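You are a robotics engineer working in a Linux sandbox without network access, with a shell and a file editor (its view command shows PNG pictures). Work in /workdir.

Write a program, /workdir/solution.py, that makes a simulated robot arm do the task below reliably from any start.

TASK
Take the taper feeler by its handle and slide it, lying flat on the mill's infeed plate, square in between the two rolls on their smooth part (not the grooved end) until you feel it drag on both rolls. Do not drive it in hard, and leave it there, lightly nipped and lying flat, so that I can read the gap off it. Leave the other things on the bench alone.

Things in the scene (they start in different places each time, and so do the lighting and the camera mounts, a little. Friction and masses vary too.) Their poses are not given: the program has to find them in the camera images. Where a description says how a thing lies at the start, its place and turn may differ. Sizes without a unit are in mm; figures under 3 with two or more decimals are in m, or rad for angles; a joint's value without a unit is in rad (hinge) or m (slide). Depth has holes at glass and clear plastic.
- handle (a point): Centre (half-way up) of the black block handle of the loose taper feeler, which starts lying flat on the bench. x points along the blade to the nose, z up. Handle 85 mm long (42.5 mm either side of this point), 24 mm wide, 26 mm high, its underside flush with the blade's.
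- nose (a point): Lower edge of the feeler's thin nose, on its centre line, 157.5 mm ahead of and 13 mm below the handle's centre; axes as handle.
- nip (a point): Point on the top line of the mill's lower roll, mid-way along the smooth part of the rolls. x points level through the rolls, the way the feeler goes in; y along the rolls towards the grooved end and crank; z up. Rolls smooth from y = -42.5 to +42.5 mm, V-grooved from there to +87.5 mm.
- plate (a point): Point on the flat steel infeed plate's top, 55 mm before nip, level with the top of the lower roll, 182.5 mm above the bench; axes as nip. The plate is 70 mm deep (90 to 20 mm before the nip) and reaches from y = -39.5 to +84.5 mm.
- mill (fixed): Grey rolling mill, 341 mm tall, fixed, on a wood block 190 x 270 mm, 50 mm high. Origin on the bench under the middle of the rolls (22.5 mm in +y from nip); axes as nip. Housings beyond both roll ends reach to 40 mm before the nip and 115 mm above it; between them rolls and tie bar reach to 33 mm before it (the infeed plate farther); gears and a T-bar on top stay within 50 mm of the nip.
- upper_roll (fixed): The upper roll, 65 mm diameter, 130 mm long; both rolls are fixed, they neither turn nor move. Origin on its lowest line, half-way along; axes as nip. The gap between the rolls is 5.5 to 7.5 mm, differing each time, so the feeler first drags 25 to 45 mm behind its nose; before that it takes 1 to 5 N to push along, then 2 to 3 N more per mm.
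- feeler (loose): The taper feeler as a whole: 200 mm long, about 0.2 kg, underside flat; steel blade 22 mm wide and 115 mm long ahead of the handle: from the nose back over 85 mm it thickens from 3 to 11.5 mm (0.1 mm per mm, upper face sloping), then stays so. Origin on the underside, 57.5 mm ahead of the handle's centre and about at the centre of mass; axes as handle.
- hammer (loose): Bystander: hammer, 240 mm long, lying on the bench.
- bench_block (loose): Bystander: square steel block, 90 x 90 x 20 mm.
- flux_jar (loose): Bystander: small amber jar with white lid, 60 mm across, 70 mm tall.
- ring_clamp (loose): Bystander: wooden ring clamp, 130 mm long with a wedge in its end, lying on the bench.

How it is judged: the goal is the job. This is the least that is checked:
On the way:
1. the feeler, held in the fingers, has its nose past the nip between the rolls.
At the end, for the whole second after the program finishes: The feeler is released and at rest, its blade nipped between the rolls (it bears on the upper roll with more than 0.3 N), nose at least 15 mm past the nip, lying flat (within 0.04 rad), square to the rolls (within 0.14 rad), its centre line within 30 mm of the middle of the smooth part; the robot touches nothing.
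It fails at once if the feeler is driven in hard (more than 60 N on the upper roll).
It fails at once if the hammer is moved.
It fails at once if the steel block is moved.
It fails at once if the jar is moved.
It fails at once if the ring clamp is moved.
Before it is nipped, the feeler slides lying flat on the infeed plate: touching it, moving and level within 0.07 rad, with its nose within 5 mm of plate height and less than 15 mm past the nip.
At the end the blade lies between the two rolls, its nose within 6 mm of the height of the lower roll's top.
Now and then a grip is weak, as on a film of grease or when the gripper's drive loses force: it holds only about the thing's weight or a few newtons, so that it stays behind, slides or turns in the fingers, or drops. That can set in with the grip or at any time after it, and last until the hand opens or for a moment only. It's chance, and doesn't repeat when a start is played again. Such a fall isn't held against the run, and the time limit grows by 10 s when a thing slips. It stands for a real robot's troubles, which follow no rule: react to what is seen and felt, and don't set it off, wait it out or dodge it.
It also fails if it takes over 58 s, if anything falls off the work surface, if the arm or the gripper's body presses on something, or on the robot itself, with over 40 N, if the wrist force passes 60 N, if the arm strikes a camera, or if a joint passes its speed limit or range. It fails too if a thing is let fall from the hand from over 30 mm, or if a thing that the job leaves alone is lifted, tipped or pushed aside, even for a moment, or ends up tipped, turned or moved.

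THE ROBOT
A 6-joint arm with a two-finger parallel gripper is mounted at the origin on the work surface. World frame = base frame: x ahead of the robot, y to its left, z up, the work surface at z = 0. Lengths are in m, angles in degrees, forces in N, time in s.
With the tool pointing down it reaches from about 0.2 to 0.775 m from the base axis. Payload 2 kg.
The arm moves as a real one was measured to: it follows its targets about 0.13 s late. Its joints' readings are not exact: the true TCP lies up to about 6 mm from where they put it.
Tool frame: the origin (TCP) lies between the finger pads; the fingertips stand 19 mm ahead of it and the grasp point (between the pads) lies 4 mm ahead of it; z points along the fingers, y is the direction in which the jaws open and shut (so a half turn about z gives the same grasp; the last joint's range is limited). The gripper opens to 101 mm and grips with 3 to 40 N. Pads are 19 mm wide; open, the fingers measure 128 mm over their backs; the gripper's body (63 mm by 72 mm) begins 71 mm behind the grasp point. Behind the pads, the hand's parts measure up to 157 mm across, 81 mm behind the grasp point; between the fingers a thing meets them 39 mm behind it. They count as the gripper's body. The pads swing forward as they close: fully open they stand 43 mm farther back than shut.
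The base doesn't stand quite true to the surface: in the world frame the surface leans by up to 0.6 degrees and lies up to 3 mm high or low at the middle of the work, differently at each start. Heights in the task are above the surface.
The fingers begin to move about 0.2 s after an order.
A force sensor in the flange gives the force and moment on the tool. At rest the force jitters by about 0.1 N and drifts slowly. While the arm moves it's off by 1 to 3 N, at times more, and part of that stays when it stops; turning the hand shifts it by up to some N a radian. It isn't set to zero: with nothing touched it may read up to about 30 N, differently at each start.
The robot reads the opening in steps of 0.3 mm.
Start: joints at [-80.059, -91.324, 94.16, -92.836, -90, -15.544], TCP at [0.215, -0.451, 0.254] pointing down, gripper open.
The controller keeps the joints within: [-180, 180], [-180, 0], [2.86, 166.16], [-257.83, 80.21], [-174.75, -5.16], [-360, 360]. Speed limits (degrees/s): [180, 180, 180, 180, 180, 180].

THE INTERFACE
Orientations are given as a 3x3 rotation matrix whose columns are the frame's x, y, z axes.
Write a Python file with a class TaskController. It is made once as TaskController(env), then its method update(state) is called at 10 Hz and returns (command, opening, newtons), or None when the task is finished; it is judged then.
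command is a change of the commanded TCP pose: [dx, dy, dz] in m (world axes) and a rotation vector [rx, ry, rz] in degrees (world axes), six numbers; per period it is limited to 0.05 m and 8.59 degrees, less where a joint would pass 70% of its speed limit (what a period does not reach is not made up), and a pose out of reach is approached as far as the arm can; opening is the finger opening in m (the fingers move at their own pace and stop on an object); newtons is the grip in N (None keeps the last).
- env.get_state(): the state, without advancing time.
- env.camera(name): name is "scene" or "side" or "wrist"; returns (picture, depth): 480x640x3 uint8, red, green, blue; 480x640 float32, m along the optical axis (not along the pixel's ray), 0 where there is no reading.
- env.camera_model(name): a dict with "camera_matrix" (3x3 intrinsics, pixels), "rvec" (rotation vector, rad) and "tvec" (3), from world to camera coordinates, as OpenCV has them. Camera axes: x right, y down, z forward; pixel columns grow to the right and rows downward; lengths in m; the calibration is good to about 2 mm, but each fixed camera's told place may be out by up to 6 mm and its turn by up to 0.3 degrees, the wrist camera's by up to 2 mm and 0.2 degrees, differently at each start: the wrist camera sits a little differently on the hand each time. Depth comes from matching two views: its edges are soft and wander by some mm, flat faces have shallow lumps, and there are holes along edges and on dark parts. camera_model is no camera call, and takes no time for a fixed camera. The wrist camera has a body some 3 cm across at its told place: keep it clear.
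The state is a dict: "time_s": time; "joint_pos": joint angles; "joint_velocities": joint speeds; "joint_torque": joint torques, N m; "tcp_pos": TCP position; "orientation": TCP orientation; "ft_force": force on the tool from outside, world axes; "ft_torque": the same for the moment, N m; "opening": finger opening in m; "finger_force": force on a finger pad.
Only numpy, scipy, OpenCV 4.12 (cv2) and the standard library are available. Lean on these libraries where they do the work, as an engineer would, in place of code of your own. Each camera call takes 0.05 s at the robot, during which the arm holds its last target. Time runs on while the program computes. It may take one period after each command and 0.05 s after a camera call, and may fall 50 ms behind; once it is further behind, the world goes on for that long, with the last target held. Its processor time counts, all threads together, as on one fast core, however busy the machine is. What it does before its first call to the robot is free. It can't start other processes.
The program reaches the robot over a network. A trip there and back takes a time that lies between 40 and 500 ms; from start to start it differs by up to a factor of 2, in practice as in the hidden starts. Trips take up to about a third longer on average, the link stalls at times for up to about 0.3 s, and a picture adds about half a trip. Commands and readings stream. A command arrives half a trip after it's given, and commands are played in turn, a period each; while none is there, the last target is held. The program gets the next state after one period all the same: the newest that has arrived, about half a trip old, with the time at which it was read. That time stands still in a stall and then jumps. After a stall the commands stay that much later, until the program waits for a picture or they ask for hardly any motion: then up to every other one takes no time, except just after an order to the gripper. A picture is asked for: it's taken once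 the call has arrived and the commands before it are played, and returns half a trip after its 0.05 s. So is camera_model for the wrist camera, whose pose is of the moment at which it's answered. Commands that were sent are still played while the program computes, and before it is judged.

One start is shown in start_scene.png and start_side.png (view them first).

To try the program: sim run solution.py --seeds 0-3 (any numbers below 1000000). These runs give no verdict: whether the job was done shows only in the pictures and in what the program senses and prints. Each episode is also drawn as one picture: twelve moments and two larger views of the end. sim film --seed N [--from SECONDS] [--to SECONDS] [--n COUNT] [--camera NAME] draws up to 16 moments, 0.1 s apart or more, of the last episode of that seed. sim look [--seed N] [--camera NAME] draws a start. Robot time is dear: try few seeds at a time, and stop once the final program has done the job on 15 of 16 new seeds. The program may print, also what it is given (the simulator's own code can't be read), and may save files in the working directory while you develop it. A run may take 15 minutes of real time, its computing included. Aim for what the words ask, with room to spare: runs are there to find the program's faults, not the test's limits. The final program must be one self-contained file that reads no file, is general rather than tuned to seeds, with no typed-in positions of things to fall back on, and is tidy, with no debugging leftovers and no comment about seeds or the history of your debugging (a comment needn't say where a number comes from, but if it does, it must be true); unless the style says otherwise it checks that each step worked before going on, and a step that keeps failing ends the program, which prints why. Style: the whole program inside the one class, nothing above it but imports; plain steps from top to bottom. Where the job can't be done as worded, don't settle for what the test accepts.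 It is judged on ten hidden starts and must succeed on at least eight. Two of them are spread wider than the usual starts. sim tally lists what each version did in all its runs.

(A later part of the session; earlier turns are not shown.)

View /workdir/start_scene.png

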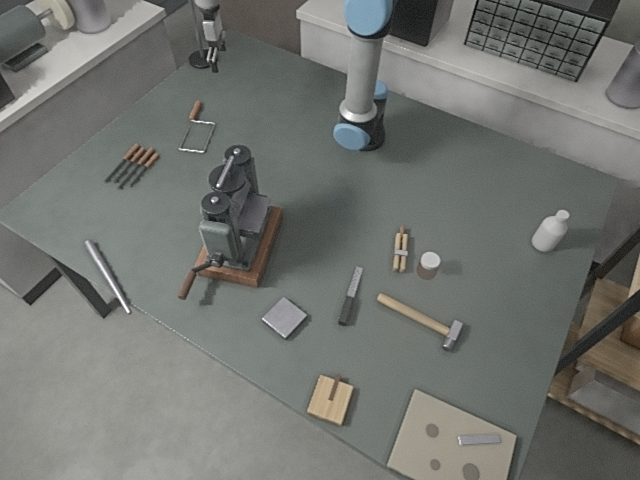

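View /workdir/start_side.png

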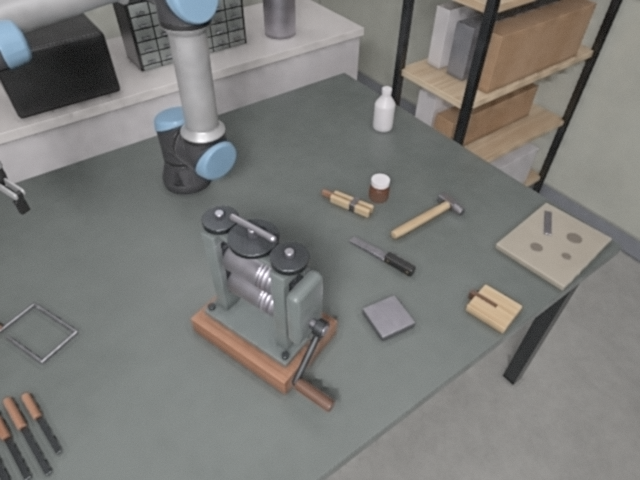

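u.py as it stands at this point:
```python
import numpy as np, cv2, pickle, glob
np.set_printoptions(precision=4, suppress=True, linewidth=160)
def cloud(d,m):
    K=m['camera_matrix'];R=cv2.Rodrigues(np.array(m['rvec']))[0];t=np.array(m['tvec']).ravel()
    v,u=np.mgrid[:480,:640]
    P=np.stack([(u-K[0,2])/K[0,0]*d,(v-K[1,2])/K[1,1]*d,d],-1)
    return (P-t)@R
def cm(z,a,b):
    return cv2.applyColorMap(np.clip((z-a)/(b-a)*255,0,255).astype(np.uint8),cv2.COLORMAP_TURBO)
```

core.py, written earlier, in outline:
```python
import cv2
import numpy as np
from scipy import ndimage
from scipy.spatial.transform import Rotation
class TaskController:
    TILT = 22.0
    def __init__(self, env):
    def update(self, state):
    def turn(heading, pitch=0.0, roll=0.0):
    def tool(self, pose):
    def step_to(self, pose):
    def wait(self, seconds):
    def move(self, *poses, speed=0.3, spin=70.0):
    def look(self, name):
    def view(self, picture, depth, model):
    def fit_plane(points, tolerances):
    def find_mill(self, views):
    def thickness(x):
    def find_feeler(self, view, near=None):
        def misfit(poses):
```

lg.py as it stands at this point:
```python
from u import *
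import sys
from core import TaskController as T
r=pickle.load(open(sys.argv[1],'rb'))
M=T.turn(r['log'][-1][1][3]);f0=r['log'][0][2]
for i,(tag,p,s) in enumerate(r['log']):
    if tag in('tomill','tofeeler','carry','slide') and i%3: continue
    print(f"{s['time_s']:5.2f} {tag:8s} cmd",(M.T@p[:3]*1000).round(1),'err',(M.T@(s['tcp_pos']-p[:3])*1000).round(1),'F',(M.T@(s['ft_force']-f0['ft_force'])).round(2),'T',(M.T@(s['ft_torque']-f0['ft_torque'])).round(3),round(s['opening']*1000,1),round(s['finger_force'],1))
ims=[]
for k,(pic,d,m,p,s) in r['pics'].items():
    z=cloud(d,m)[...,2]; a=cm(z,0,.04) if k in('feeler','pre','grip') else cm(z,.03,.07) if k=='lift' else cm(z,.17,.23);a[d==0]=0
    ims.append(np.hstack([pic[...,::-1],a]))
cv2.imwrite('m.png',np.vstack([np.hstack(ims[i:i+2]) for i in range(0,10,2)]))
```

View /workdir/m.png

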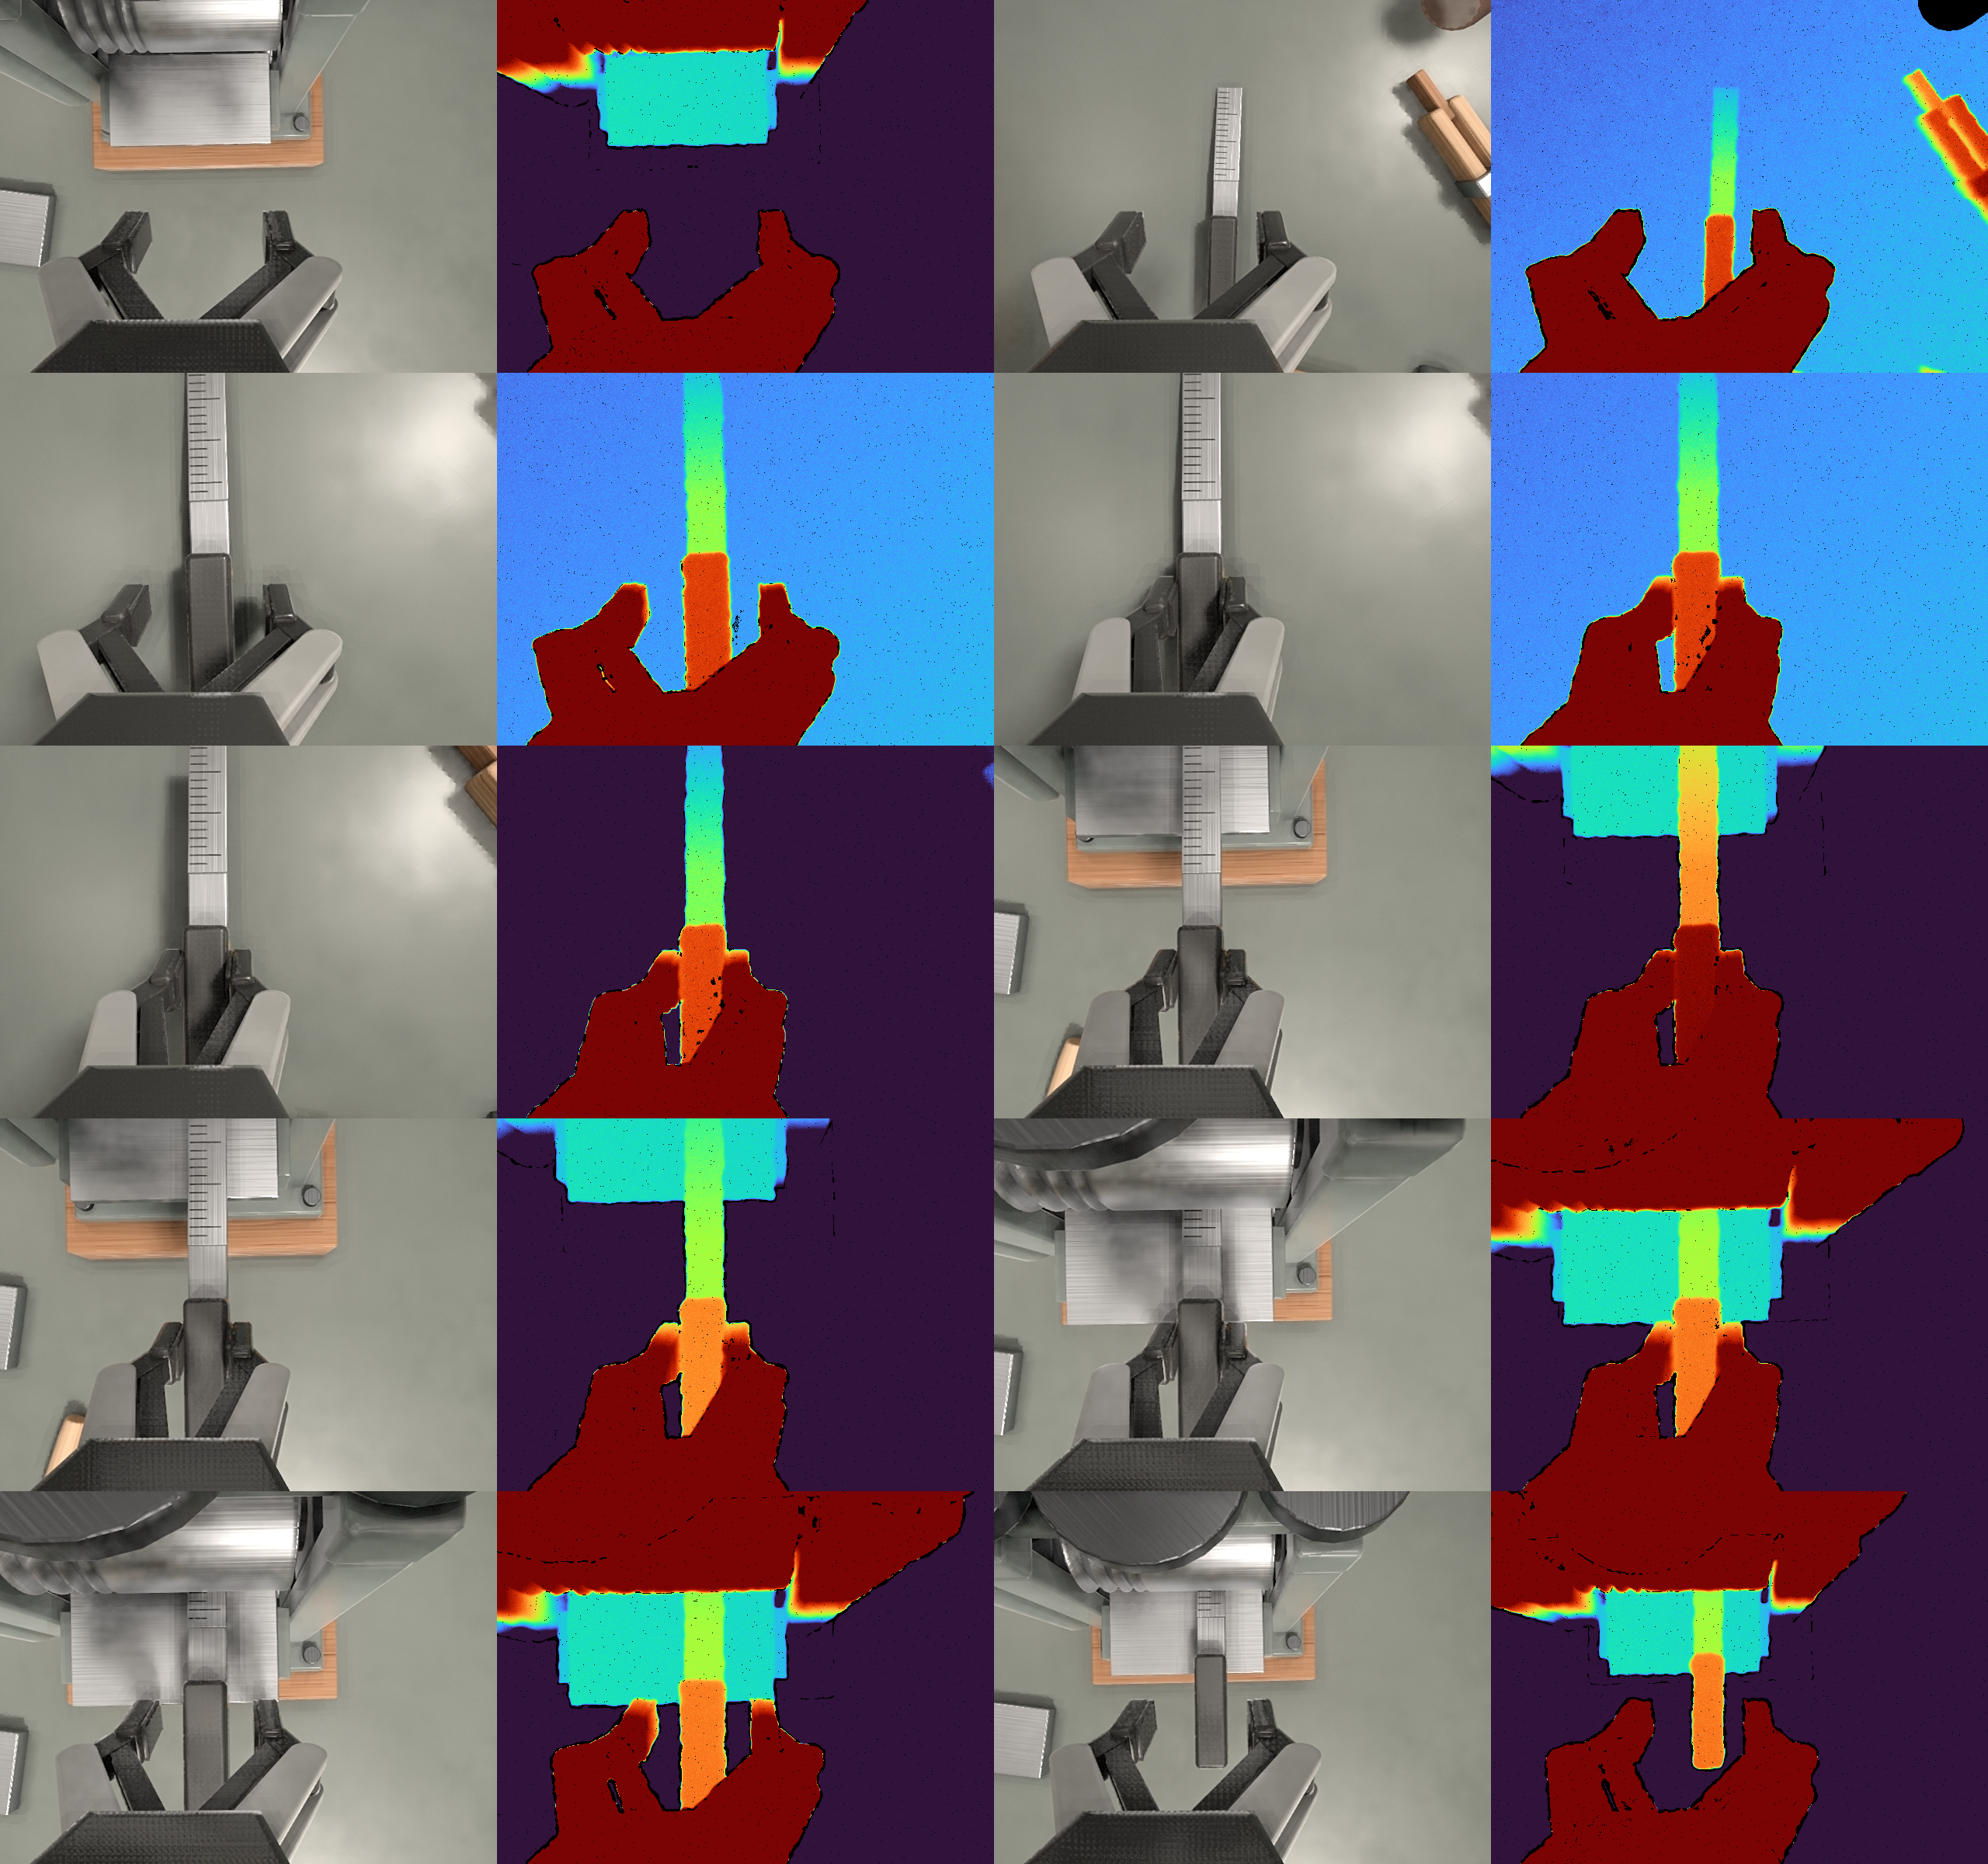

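```bash
cd /workdir; cat > c3.py <<'E'
from u import *
from core import TaskController as T
from scipy.optimize import least_squares
t=T.__new__(T)
for f in ('data/e_597.pkl','data/e_594.pkl'):
    r=pickle.load(open(f,'rb'));print(f)
    for k,(pic,d,m,p,s) in r['pics'].items():
        v=t.view(pic,d,m);M=T.turn(p[3])
        L=((v['points']-s['tcp_pos'])@M).reshape(-1,3);h=v['height'].ravel()
        out=f"{k:7s} bench slope {np.degrees(v['bench'][:2]@M[:2,:2]).round(2)}"
        pl=(abs(h-.1825)<.003)&(L[:,0]>0)&(abs(L[:,1])>.016*(k!='mill'))&(abs(L[:,1]-.02)<.05)
        if pl.sum()>2000:
            c=t.fit_plane(L[pl],(.003,.0015,.001));Q=L[pl];Q=Q[abs(Q[:,2]-Q[:,:2]@c[:2]-c[2])<.001]
            x0=np.percentile(Q[:,0],.3)
            out+=f" plate slope {np.degrees(c[:2]).round(2)} z {1000*(c@[x0+.03,0,1]+s['tcp_pos'][2]):.1f} edge {1000*(x0+(M.T@s['tcp_pos'])[0]):.1f}"
            zz=c@[x0+.09,0,1]
            R=L[(abs(L[:,1])<.03)&(abs(np.hypot(L[:,0]-x0-.09,L[:,2]-zz-.039)-.0325)<.005)&(L[:,2]>zz+.03)]
            if len(R)>300:
                o=least_squares(lambda a:np.hypot(R[:,0]-a[0]-a[2]*R[:,1],R[:,2]-a[1])-.0325,[x0+.09,zz+.039,0],loss='soft_l1',f_scale=.0005).x
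                out+=f" roll dx {1000*(o[0]-x0):.1f} gap {1000*(o[1]-zz-.0325):.1f} yaw {np.degrees(o[2]):.2f}"
        if k not in('mill','feeler','away'):
            S=L[(abs(L[:,1])<.007)&(L[:,0]>-.02)&(L[:,0]<.14)&(abs(L[:,2]+.01)<.025)]
            H=S[(S[:,0]<.025)&(S[:,0]>0)];top=np.median(H[:,2])
            xf=np.percentile(S[(abs(S[:,2]-top)<.005)&(S[:,0]<.06),0],99.5)
            B=S[(S[:,0]>xf+.012)&(S[:,2]<top-.008)]
            x=B[:,0]-xf+.0425
            c=t.fit_plane(np.c_[B[:,:2],B[:,2]-t.thickness(x)],(.004,.002,.001))
            out+=f"\n          front {xf*1000:.1f} under(handle) {1000*(top-.026):.1f} under(blade@front) {1000*(c@[xf,0,1]):.1f} slope {np.degrees(c[:2]).round(2)} seen to {x.max():.3f} abs nose z {1000*(c@[xf+.115,0,1]+s['tcp_pos'][2]):.1f} front z {1000*(c@[xf,0,1]+s['tcp_pos'][2]):.1f}"
        print(out)
E
python3 c3.py; python3 lg.py data/e_594.pkl | grep -E "close|touch|slide|nipped" | tail -62
```

```text
data/e_597.pkl
mill    bench slope [-0.34  0.52] plate slope [-0.39  0.54] z 188.8 edge 84.5 roll dx 90.4 gap 7.0 yaw -1.55
feeler  bench slope [-0.49 -0.43]
pre     bench slope [-0.43 -0.43]
          front 24.7 under(handle) -25.2 under(blade@front) -25.4 slope [-0.36 -0.44] seen to 0.150 abs nose z 7.0 front z 7.8
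grip    bench slope [-0.43 -0.44]
          front 25.6 under(handle) -25.6 under(blade@front) -25.8 slope [-0.41  0.03] seen to 0.149 abs nose z 6.9 front z 7.7
lift    bench slope [-0.45 -0.45]
          front 25.2 under(handle) -25.7 under(blade@front) -25.9 slope [-0.72  0.06] seen to 0.150 abs nose z 35.6 front z 37.1
hover   bench slope [-0.36  0.51] plate slope [-0.36  0.47] z 188.9 edge 83.5
          front 25.2 under(handle) -25.7 under(blade@front) -25.9 slope [-0.7   0.01] seen to 0.150 abs nose z 201.5 front z 202.9
touch   bench slope [-0.35  0.5 ] plate slope [-0.31  0.47] z 188.8 edge 83.1
          front 25.2 under(handle) -25.4 under(blade@front) -25.4 slope [ 0.52 -0.14] seen to 0.148 abs nose z 189.5 front z 188.5
nipped  bench slope [-0.2  0.5] plate slope [-0.18  0.49] z 189.2 edge 85.7 roll dx 89.6 gap 6.5 yaw -1.83
          front 25.1 under(handle) -25.5 under(blade@front) -26.0 slope [-0.11  0.58] seen to 0.093 abs nose z 189.0 front z 189.3
open    bench slope [-0.28  0.52] plate slope [-0.27  0.48] z 189.0 edge 85.0 roll dx 89.8 gap 6.6 yaw -1.84
          front 20.2 under(handle) -26.4 under(blade@front) -26.6 slope [-0.19  0.35] seen to 0.093 abs nose z 188.7 front z 189.1
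away    bench slope [-0.31  0.51] plate slope [-0.22  0.57] z 188.9 edge 85.2 roll dx 89.4 gap 6.8 yaw -1.95
data/e_594.pkl
mill    bench slope [ 0.07 -0.27] plate slope [ 0.06 -0.29] z 187.4 edge 479.6 roll dx 88.8 gap 7.7 yaw 0.08
feeler  bench slope [-0.11 -0.  ]
pre     bench slope [-0.07  0.02]
          front 24.3 under(handle) -25.3 under(blade@front) -25.3 slope [-0.02  0.01] seen to 0.150 abs nose z 4.4 front z 4.4
grip    bench slope [-0.09  0.01]
          front 25.2 under(handle) -25.5 under(blade@front) -25.6 slope [-0.05  0.16] seen to 0.150 abs nose z 4.3 front z 4.4
lift    bench slope [-0.12  0.01]
          front 25.1 under(handle) -25.6 under(blade@front) -25.7 slope [-0.26  0.13] seen to 0.150 abs nose z 33.2 front z 33.7
hover   bench slope [ 0.09 -0.25] plate slope [ 0.08 -0.28] z 187.5 edge 478.5
          front 25.1 under(handle) -25.6 under(blade@front) -25.7 slope [-0.26  0.35] seen to 0.149 abs nose z 200.8 front z 201.4
touch   bench slope [ 0.07 -0.26] plate slope [ 0.02 -0.26] z 187.3 edge 478.0
          front 25.1 under(handle) -25.4 under(blade@front) -25.3 slope [0.66 0.28] seen to 0.149 abs nose z 188.1 front z 186.8
nipped  bench slope [ 0.14 -0.27] plate slope [ 0.14 -0.29] z 187.4 edge 480.1 roll dx 88.5 gap 7.4 yaw -0.18
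          front 25.1 under(handle) -25.4 under(blade@front) -25.7 slope [0.44 0.02] seen to 0.088 abs nose z 188.3 front z 187.4
open    bench slope [ 0.08 -0.29] plate slope [ 0.1 -0.3] z 187.3 edge 479.5 roll dx 88.8 gap 7.5 yaw -0.13
          front 23.1 under(handle) -25.8 under(blade@front) -26.1 slope [ 0.35 -0.41] seen to 0.088 abs nose z 188.1 front z 187.4
away    bench slope [ 0.09 -0.28] plate slope [ 0.13 -0.33] z 187.3 edge 479.6 roll dx 88.8 gap 7.9 yaw -0.99
16.41 touch    cmd [394.7 278.4 221.3] err [-0.1 -0.   1.1] F [-1.55  1.04 -0.05] T [ 0.016  0.955 -0.041] 22.7 35.9
16.52 touch    cmd [394.7 278.4 220.8] err [-0.2 -0.   1.1] F [-1.67  0.98 -0.26] T [ 0.013  0.936 -0.017] 22.7 35.9
16.61 touch    cmd [394.7 278.4 220.3] err [-0.2 -0.   1.1] F [-1.57  1.18 -0.12] T [-0.009  0.956 -0.025] 22.7 35.9
16.71 touch    cmd [394.7 278.4 219.8] err [-0.1 -0.1  1.1] F [-1.65  1.2  -0.19] T [ 0.007  0.954 -0.022] 22.7 35.9
16.80 touch    cmd [394.7 278.4 219.3] err [-0.2  0.   1.2] F [-1.57  1.09 -0.14] T [ 0.012  0.954 -0.032] 22.7 35.9
16.91 touch    cmd [394.7 278.4 218.8] err [-0.1 -0.   1.1] F [-1.44  1.16 -0.3 ] T [ 0.022  0.938 -0.021] 22.7 35.9
17.01 touch    cmd [394.7 278.4 218.3] err [-0.1 -0.1  1.1] F [-1.51  1.08 -0.09] T [ 0.028  0.959 -0.025] 22.7 35.9
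17.11 touch    cmd [394.7 278.4 217.8] err [-0.2 -0.   1.1] F [-1.54  1.13  0.  ] T [ 0.005  0.94  -0.019] 22.7 35.9
17.21 touch    cmd [394.7 278.4 217.3] err [-0.2 -0.   1.1] F [-1.91  1.38 -0.14] T [-0.015  0.947 -0.019] 22.7 35.9
17.32 touch    cmd [394.7 278.4 216.8] err [-0.2 -0.   1. ] F [-1.45  1.34 -0.16] T [ 0.03   0.929 -0.019] 22.7 35.9
17.41 touch    cmd [394.7 278.4 216.3] err [-0.1 -0.   1.1] F [-1.54  1.18 -0.39] T [ 0.006  0.948 -0.03 ] 22.7 35.9
17.51 touch    cmd [394.7 278.4 215.8] err [-0.1 -0.   1.1] F [-1.39  1.36 -0.44] T [ 0.006  0.945 -0.034] 22.7 35.9
17.61 touch    cmd [394.7 278.4 215.3] err [-0.2 -0.   1.1] F [-1.73  1.23 -0.1 ] T [ 0.008  0.939 -0.03 ] 22.7 35.9
17.71 touch    cmd [394.7 278.4 214.8] err [-0.2 -0.   1.1] F [-1.61  1.49 -0.4 ] T [ 0.007  0.945 -0.019] 22.7 35.9
17.81 touch    cmd [394.7 278.4 214.3] err [-0.1 -0.   1.1] F [-1.61  1.45  0.02] T [ 0.018  0.948 -0.026] 22.7 35.9
17.92 touch    cmd [394.7 278.4 213.8] err [-0.2 -0.1  1. ] F [-1.47  1.74 -0.09] T [-0.004  0.958 -0.016] 22.7 35.9
18.02 touch    cmd [394.7 278.4 213.3] err [-0.2 -0.   1.1] F [-1.67  1.33 -0.1 ] T [ 0.007  0.956 -0.033] 22.7 35.9
18.11 touch    cmd [394.7 278.4 212.8] err [-0.2 -0.   1.1] F [-1.48  1.55 -0.04] T [ 0.007  0.928 -0.017] 22.7 35.9
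18.21 touch    cmd [394.7 278.4 212.3] err [-0.1 -0.   1.2] F [-1.57  1.28  0.41] T [ 0.004  0.828 -0.023] 22.7 35.9
18.32 touch    cmd [394.7 278.4 211.8] err [-0.1 -0.   1.2] F [-1.56  1.27  1.14] T [-0.014  0.716 -0.022] 22.7 36.0
18.42 touched  cmd [394.7 278.4 211.8] err [0.  0.  0.9] F [-1.89  1.02  2.68] T [-0.034  0.528 -0.034] 22.7 36.1
18.51 touched  cmd [394.7 278.4 211.8] err [0.1 0.  0.6] F [-2.07  0.97  3.57] T [-0.029  0.408 -0.043] 22.7 36.2
18.62 touched  cmd [394.7 278.4 211.8] err [0.2 0.  0.4] F [-2.09  1.41  3.96] T [-0.041  0.306 -0.048] 22.7 36.3
18.71 touched  cmd [394.7 278.4 211.8] err [0.2 0.  0.3] F [-2.09  0.99  4.12] T [-0.055  0.343 -0.049] 22.7 36.3
18.81 touched  cmd [394.7 278.4 211.8] err [0.2 0.1 0.4] F [-2.11  1.15  4.08] T [-0.066  0.329 -0.053] 22.7 36.3
18.91 touched  cmd [394.7 278.4 211.8] err [0.2 0.  0.3] F [-1.99  1.11  4.02] T [-0.056  0.289 -0.04 ] 22.7 36.3
19.02 touched  cmd [394.7 278.4 211.8] err [0.2 0.  0.4] F [-2.07  1.12  4.02] T [-0.065  0.299 -0.046] 22.7 36.3
19.12 touched  cmd [394.7 278.4 211.8] err [0.2 0.  0.3] F [-2.25  1.06  4.05] T [-0.045  0.309 -0.05 ] 22.7 36.3
19.60 slide    cmd [397.7 278.4 212.2] err [-2.3  0.1  0. ] F [-2.14  1.19  4.04] T [ 0.002  0.36  -0.011] 22.7 36.3
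19.90 slide    cmd [400.7 278.4 212.4] err [-2.5  0.   0. ] F [-2.32  1.17  2.63] T [-0.011  0.45  -0.012] 22.7 36.4
20.20 slide    cmd [403.7 278.4 212.6] err [-2.6  0.   0.1] F [-2.63  1.46  2.74] T [-0.014  0.508 -0.031] 22.7 36.4
20.49 slide    cmd [406.7 278.4 212.6] err [-2.7  0.   0.1] F [-2.23  1.42  1.99] T [-0.001  0.548 -0.031] 22.7 36.3
20.80 slide    cmd [409.7 278.4 212.7] err [-2.7  0.   0.1] F [-2.05  1.    2.09] T [-0.018  0.579 -0.021] 22.7 36.3
21.09 slide    cmd [412.7 278.4 212.8] err [-2.8  0.   0. ] F [-2.08  1.22  1.8 ] T [-0.015  0.613 -0.02 ] 22.7 36.3
21.39 slide    cmd [415.7 278.4 212.8] err [-2.8  0.   0. ] F [-2.4   1.18  1.89] T [-0.02   0.612 -0.048] 22.7 36.3
21.70 slide    cmd [418.7 278.4 212.9] err [-2.7  0.   0. ] F [-2.28  1.21  1.96] T [-0.008  0.622 -0.04 ] 22.7 36.3
22.00 slide    cmd [421.7 278.4 212.9] err [-2.7  0.   0.1] F [-2.26  1.16  1.37] T [-0.004  0.641 -0.033] 22.7 36.3
22.29 slide    cmd [424.7 278.4 212.9] err [-2.8 -0.   0. ] F [-2.09  1.41  1.75] T [-0.015  0.623 -0.01 ] 22.7 36.3
22.59 slide    cmd [427.7 278.4 212.9] err [-2.8  0.  -0. ] F [-2.45  1.61  2.01] T [-0.004  0.645 -0.024] 22.7 36.3
22.89 slide    cmd [430.7 278.4 212.9] err [-2.8  0.   0. ] F [-2.22  1.91  1.29] T [-0.014  0.655 -0.023] 22.7 36.2
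23.19 slide    cmd [433.7 278.4 212.9] err [-2.8  0.   0.1] F [-2.24  1.56  1.37] T [-0.012  0.657 -0.015] 22.7 36.2
23.49 slide    cmd [436.7 278.4 212.9] err [-2.8 -0.   0. ] F [-1.97  1.24  1.46] T [-0.017  0.64  -0.025] 22.7 36.2
23.79 slide    cmd [439.7 278.4 212.9] err [-2.8  0.   0.1] F [-2.11  1.33  1.63] T [-0.014  0.639 -0.029] 22.7 36.2
24.10 slide    cmd [442.7 278.4 212.9] err [-2.7  0.   0. ] F [-2.28  0.9   1.52] T [-0.015  0.659 -0.033] 22.7 36.2
24.39 slide    cmd [445.7 278.4 212.9] err [-2.8  0.   0. ] F [-2.45  1.13  1.4 ] T [ 0.003  0.628 -0.028] 22.7 36.2
24.70 slide    cmd [448.7 278.4 212.9] err [-2.7 -0.   0. ] F [-2.49  1.66  1.54] T [-0.012  0.657 -0.035] 22.7 36.2
24.99 slide    cmd [451.7 278.4 212.8] err [-2.8 -0.   0.1] F [-2.11  1.58  1.32] T [-0.01   0.627 -0.029] 22.7 36.2
25.29 slide    cmd [454.7 278.4 212.9] err [-2.8  0.   0. ] F [-2.23  1.66  1.96] T [-0.006  0.643 -0.028] 22.7 36.2
25.59 slide    cmd [457.7 278.4 212.9] err [-2.8  0.   0. ] F [-2.38  1.42  1.43] T [-0.02   0.65  -0.014] 22.7 36.2
25.89 slide    cmd [460.7 278.4 212.8] err [-2.8 -0.   0.1] F [-2.44  1.57  1.46] T [-0.01   0.646 -0.035] 22.7 36.2
26.19 slide    cmd [463.7 278.4 212.9] err [-2.8  0.   0.1] F [-2.37  1.24  1.45] T [ 0.003  0.632 -0.029] 22.7 36.2
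26.49 slide    cmd [466.7 278.4 212.8] err [-2.8  0.   0.1] F [-2.23  1.27  1.28] T [ 0.007  0.633 -0.021] 22.7 36.2
26.79 slide    cmd [469.7 278.4 212.9] err [-2.8  0.   0. ] F [-2.79  1.25  2.37] T [-0.036  0.743 -0.028] 22.7 36.3
27.09 slide    cmd [472.7 278.4 213.4] err [-4.1  0.1 -0.5] F [-10.58   0.76   6.48] T [-0.321  2.54  -0.156] 22.7 37.1
27.19 nipped   cmd [472.7 278.4 213.4] err [-3.5  0.2 -0.4] F [-15.74   0.4    9.57] T [-0.48   3.755 -0.257] 22.7 37.7
27.29 nipped   cmd [472.7 278.4 213.4] err [-2.9  0.3 -0.4] F [-21.88  -0.05  12.31] T [-0.64   5.262 -0.37 ] 22.7 38.3
27.40 nipped   cmd [472.7 278.4 213.4] err [-2.2  0.4 -0.3] F [-28.5   -0.42  14.99] T [-0.795  6.912 -0.472] 22.7 38.9
27.49 nipped   cmd [472.7 278.4 213.4] err [-1.8  0.4 -0.3] F [-32.09  -1.1   16.24] T [-0.897  7.81  -0.536] 22.7 39.2
27.59 nipped   cmd [472.7 278.4 213.4] err [-1.7  0.5 -0.3] F [-33.24  -1.37  16.69] T [-1.     8.158 -0.617] 22.7 39.3
27.69 nipped   cmd [472.7 278.4 213.4] err [-1.7  0.5 -0.3] F [-33.66  -1.47  16.91] T [-1.035  8.214 -0.604] 22.7 39.3
27.80 nipped   cmd [472.7 278.4 213.4] err [-1.6  0.4 -0.2] F [-33.6   -1.59  16.57] T [-1.085  8.226 -0.64 ] 22.7 39.3
27.89 nipped   cmd [472.7 278.4 213.4] err [-1.6  0.4 -0.2] F [-33.63  -1.68  16.93] T [-1.124  8.246 -0.652] 22.7 39.3
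```

```bash
cd /workdir; cat > c4.py <<'E'
from u import *
from core import TaskController as T
t=T.__new__(T)
def balls(pose):
    R=t.tool(pose);z=R[:,2]
    hand=np.array([[0,.035,0,.014],[0,-.035,0,.014],[0,.04,-.04,.022],[0,-.04,-.04,.022],[0,.05,-.08,.028],[0,-.05,-.08,.028],[0,0,-.11,.048],[0,0,-.16,.048],[.084,.022,-.155,.025],[0,0,-.21,.048],[0,0,-.26,.048]])
    w2=pose[:3]-.314*z
    q1=np.arctan2(w2[1],w2[0])-np.arcsin(.1333/np.hypot(*w2[:2]))
    n=np.array([-np.sin(q1),np.cos(q1),0])
    a=np.cross(z,n);a/=np.linalg.norm(a)
    knee=w2-.0997*a; w1=knee-.1333*n
    sh=np.array([0,0,.1625]);d=np.linalg.norm(w1-sh);u=(w1-sh)/d
    al=(.425**2-.3922**2+d*d)/(2*d)
    el=sh+al*u+np.sqrt(max(.425**2-al*al,0))*np.cross(u,n)
    B=[np.r_[pose[:3]+R@h[:3],h[3]] for h in hand]+[np.r_[p,.062] for p in (w2,knee,w1)]+[np.r_[w1+(el-w1)*k,.045] for k in (.2,.4,.6)]
    return np.array(B),d,q1,el
B,d,q1,el=balls(np.r_[.215,-.451,.254,-64.5,0,0]);print(np.degrees(q1),B[-6:],el)
boxes=np.array([[-.05,-.10,0,.05,.17,.341],[-.09,-.05,0,0,.095,.183],[-.095,-.113,0,.095,.158,.05],[-.03,.15,0,.1,.29,.2]])
def clear(pose,nip):
    B,d,_,_=balls(pose);L=(B[:,:3]-np.r_[nip[:2],0])@T.turn(nip[2])
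    D=np.linalg.norm(np.maximum(0,np.maximum(boxes[:,None,:3]-L,L-boxes[:,None,3:])),axis=2)-B[:,3]
    return D.min(),d
rng=np.random.default_rng(0);res=[]
for i in range(1500):
    nip=np.r_[rng.uniform(.47,.63),rng.uniform(-.25,-.06),rng.uniform(-88,-42)]
    o=np.r_[rng.uniform(.44,.6),rng.uniform(.15,.33)];h=rng.uniform(0,360)
    g=o-.04*T.turn(h)[:2,0]
    c=[clear(np.r_[g,.024,h,tl,0],nip) for tl in (30,22,15,5,-10,-22)]
    res.append([a[0] for a in c]+[c[1][1]])
res=np.array(res)
for m in (0,.01,.02): print(m,(res[:,:6]<m).mean(0),(res[:,:3].max(1)<m).mean(),(res[:,:6].max(1)<m).mean())
print(res[:,6].max())
E
python3 c4.py
for s in $(seq 7 22); do sim look --seed $s >/dev/null; done; python3 -c "
import cv2,numpy as np,glob
F=sorted(glob.glob('pics/look_*.png'),key=lambda f:int(f.split('_')[1][:-4]))[-16:]
I=[cv2.imread(f)[90:400,120:520] for f in F]
cv2.imwrite('m.png',np.vstack([np.hstack(I[i:i+4]) for i in range(0,16,4)]))"
```

View /workdir/m.png

```text
-79.98591832708189 [[ 0.215  -0.451   0.568   0.062 ]
 [ 0.1977 -0.3528  0.568   0.062 ]
 [ 0.0664 -0.376   0.568   0.062 ]
 [ 0.0528 -0.2988  0.5719  0.045 ]
 [ 0.0391 -0.2217  0.5758  0.045 ]
 [ 0.0255 -0.1445  0.5796  0.045 ]] [-0.0017  0.0098  0.5874]
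0 [0.124  0.0827 0.056  0.02   0.012  0.0353] 0.054 0.0
0.01 [0.1413 0.1007 0.0653 0.0267 0.0173 0.0453] 0.06333333333333334 0.0006666666666666666
0.02 [0.1573 0.116  0.086  0.048  0.03   0.0587] 0.082 0.0026666666666666666
0.7441236738575046
```

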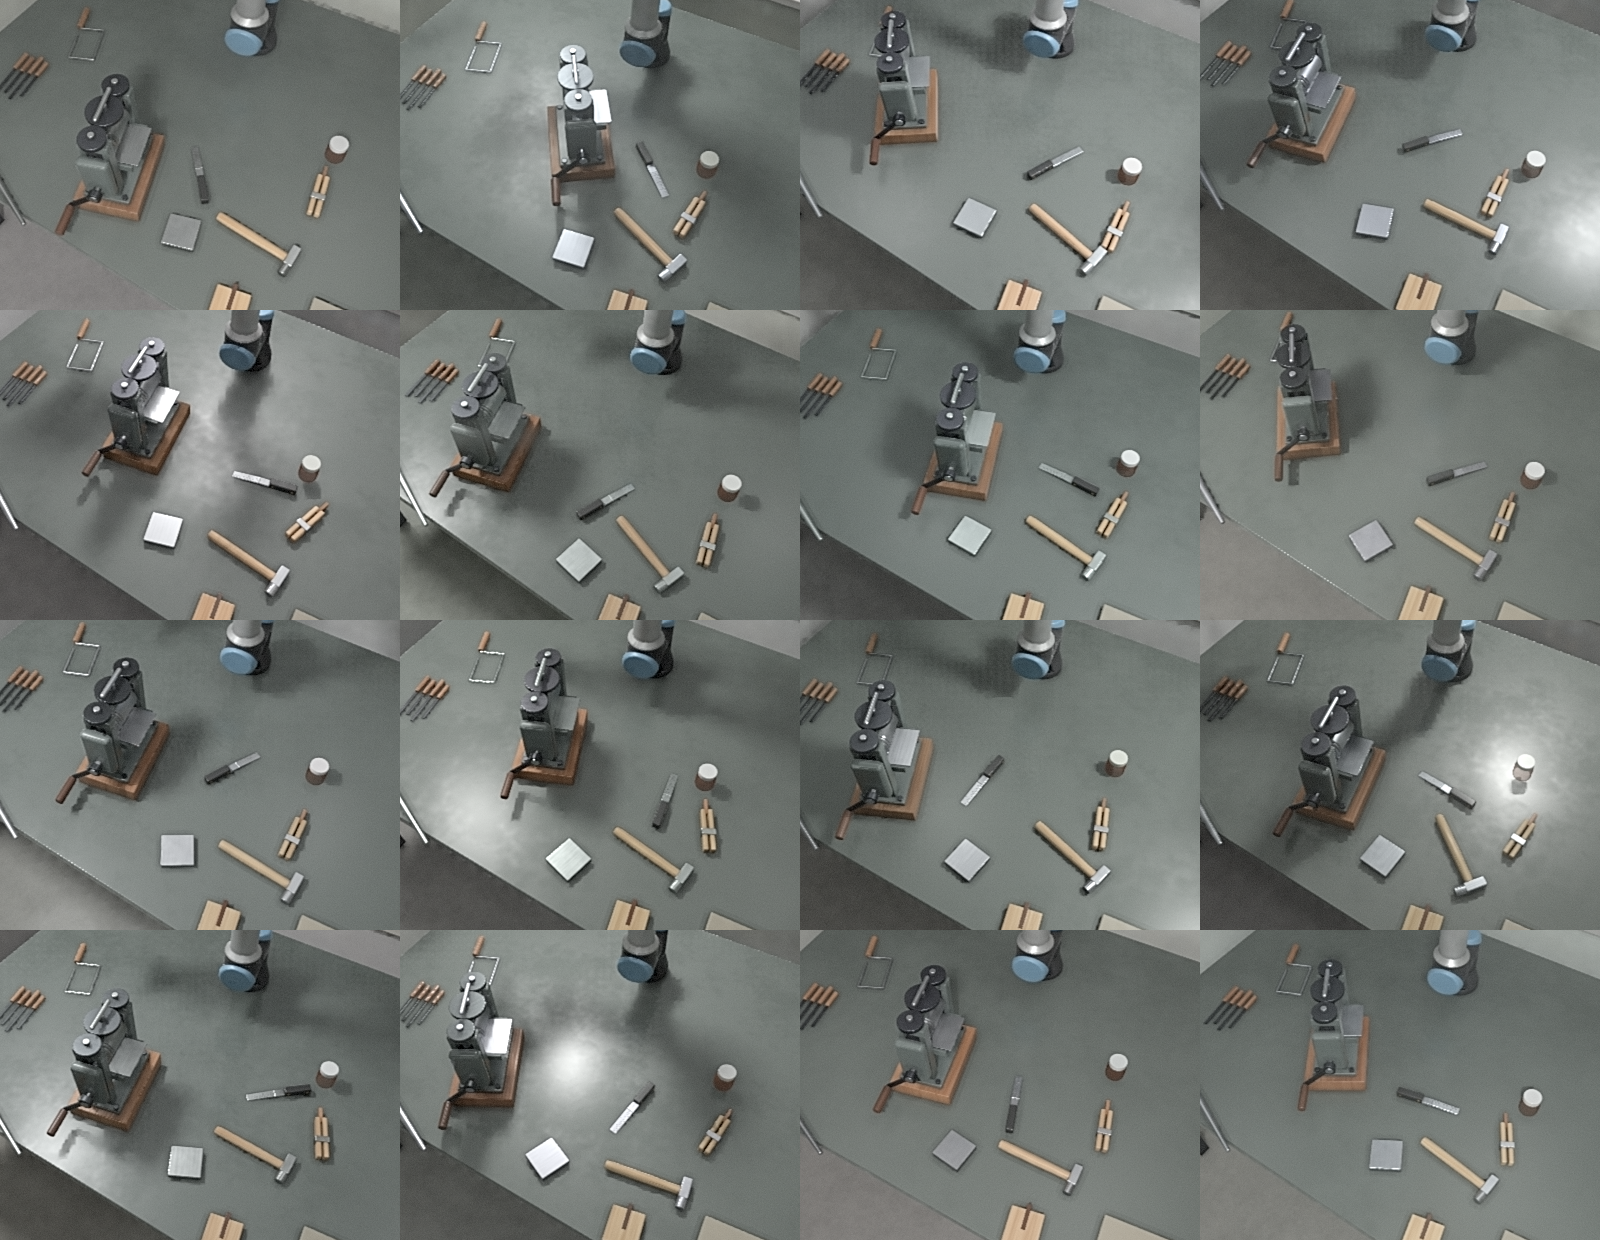

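```bash
cd /workdir; cat > c5.py <<'E'
from u import *
from core import TaskController as T
t=T.__new__(T);rows=[]
for f in sorted(glob.glob('data/p*')):
    d=pickle.load(open(f,'rb'));V=[t.view(*d[c]) for c in ('scene','side')];n=t.find_mill(V)[1]
    C=np.vstack([np.c_[v["points"][..., :2].reshape(-1, 2), v["height"].ravel()] for v in V]);C=C[C[:,2]>.02]
    L=(C-np.r_[n[:2],0])@T.turn(n[3]);L=L[(abs(L[:,0])<.2)&(abs(L[:,1]-.07)<.28)]
    ims=[]
    for a,b in((1,0),(1,2),(0,2)):
        I=np.full((400,600,3),255,np.uint8)
        for k in range(0,600,50):cv2.line(I,(k,0),(k,400),(200,200,200) if k!=200 else (0,0,255))
        for k in range(0,400,50):cv2.line(I,(0,k),(600,k),(200,200,200))
        u=(L[:,a]*1000+200).astype(int);v=(400-L[:,b]*1000-(200 if b==0 else 0)).astype(int);k=(u>=0)&(u<600)&(v>=0)&(v<400)
        I[v[k],u[k]]=cm(L[k,2][:,None],0,.36)[:,0];ims.append(I)
    rows.append(np.hstack(ims))
cv2.imwrite('m.png',np.vstack(rows[:3]))
E
python3 c5.py
```

View /workdir/m.png

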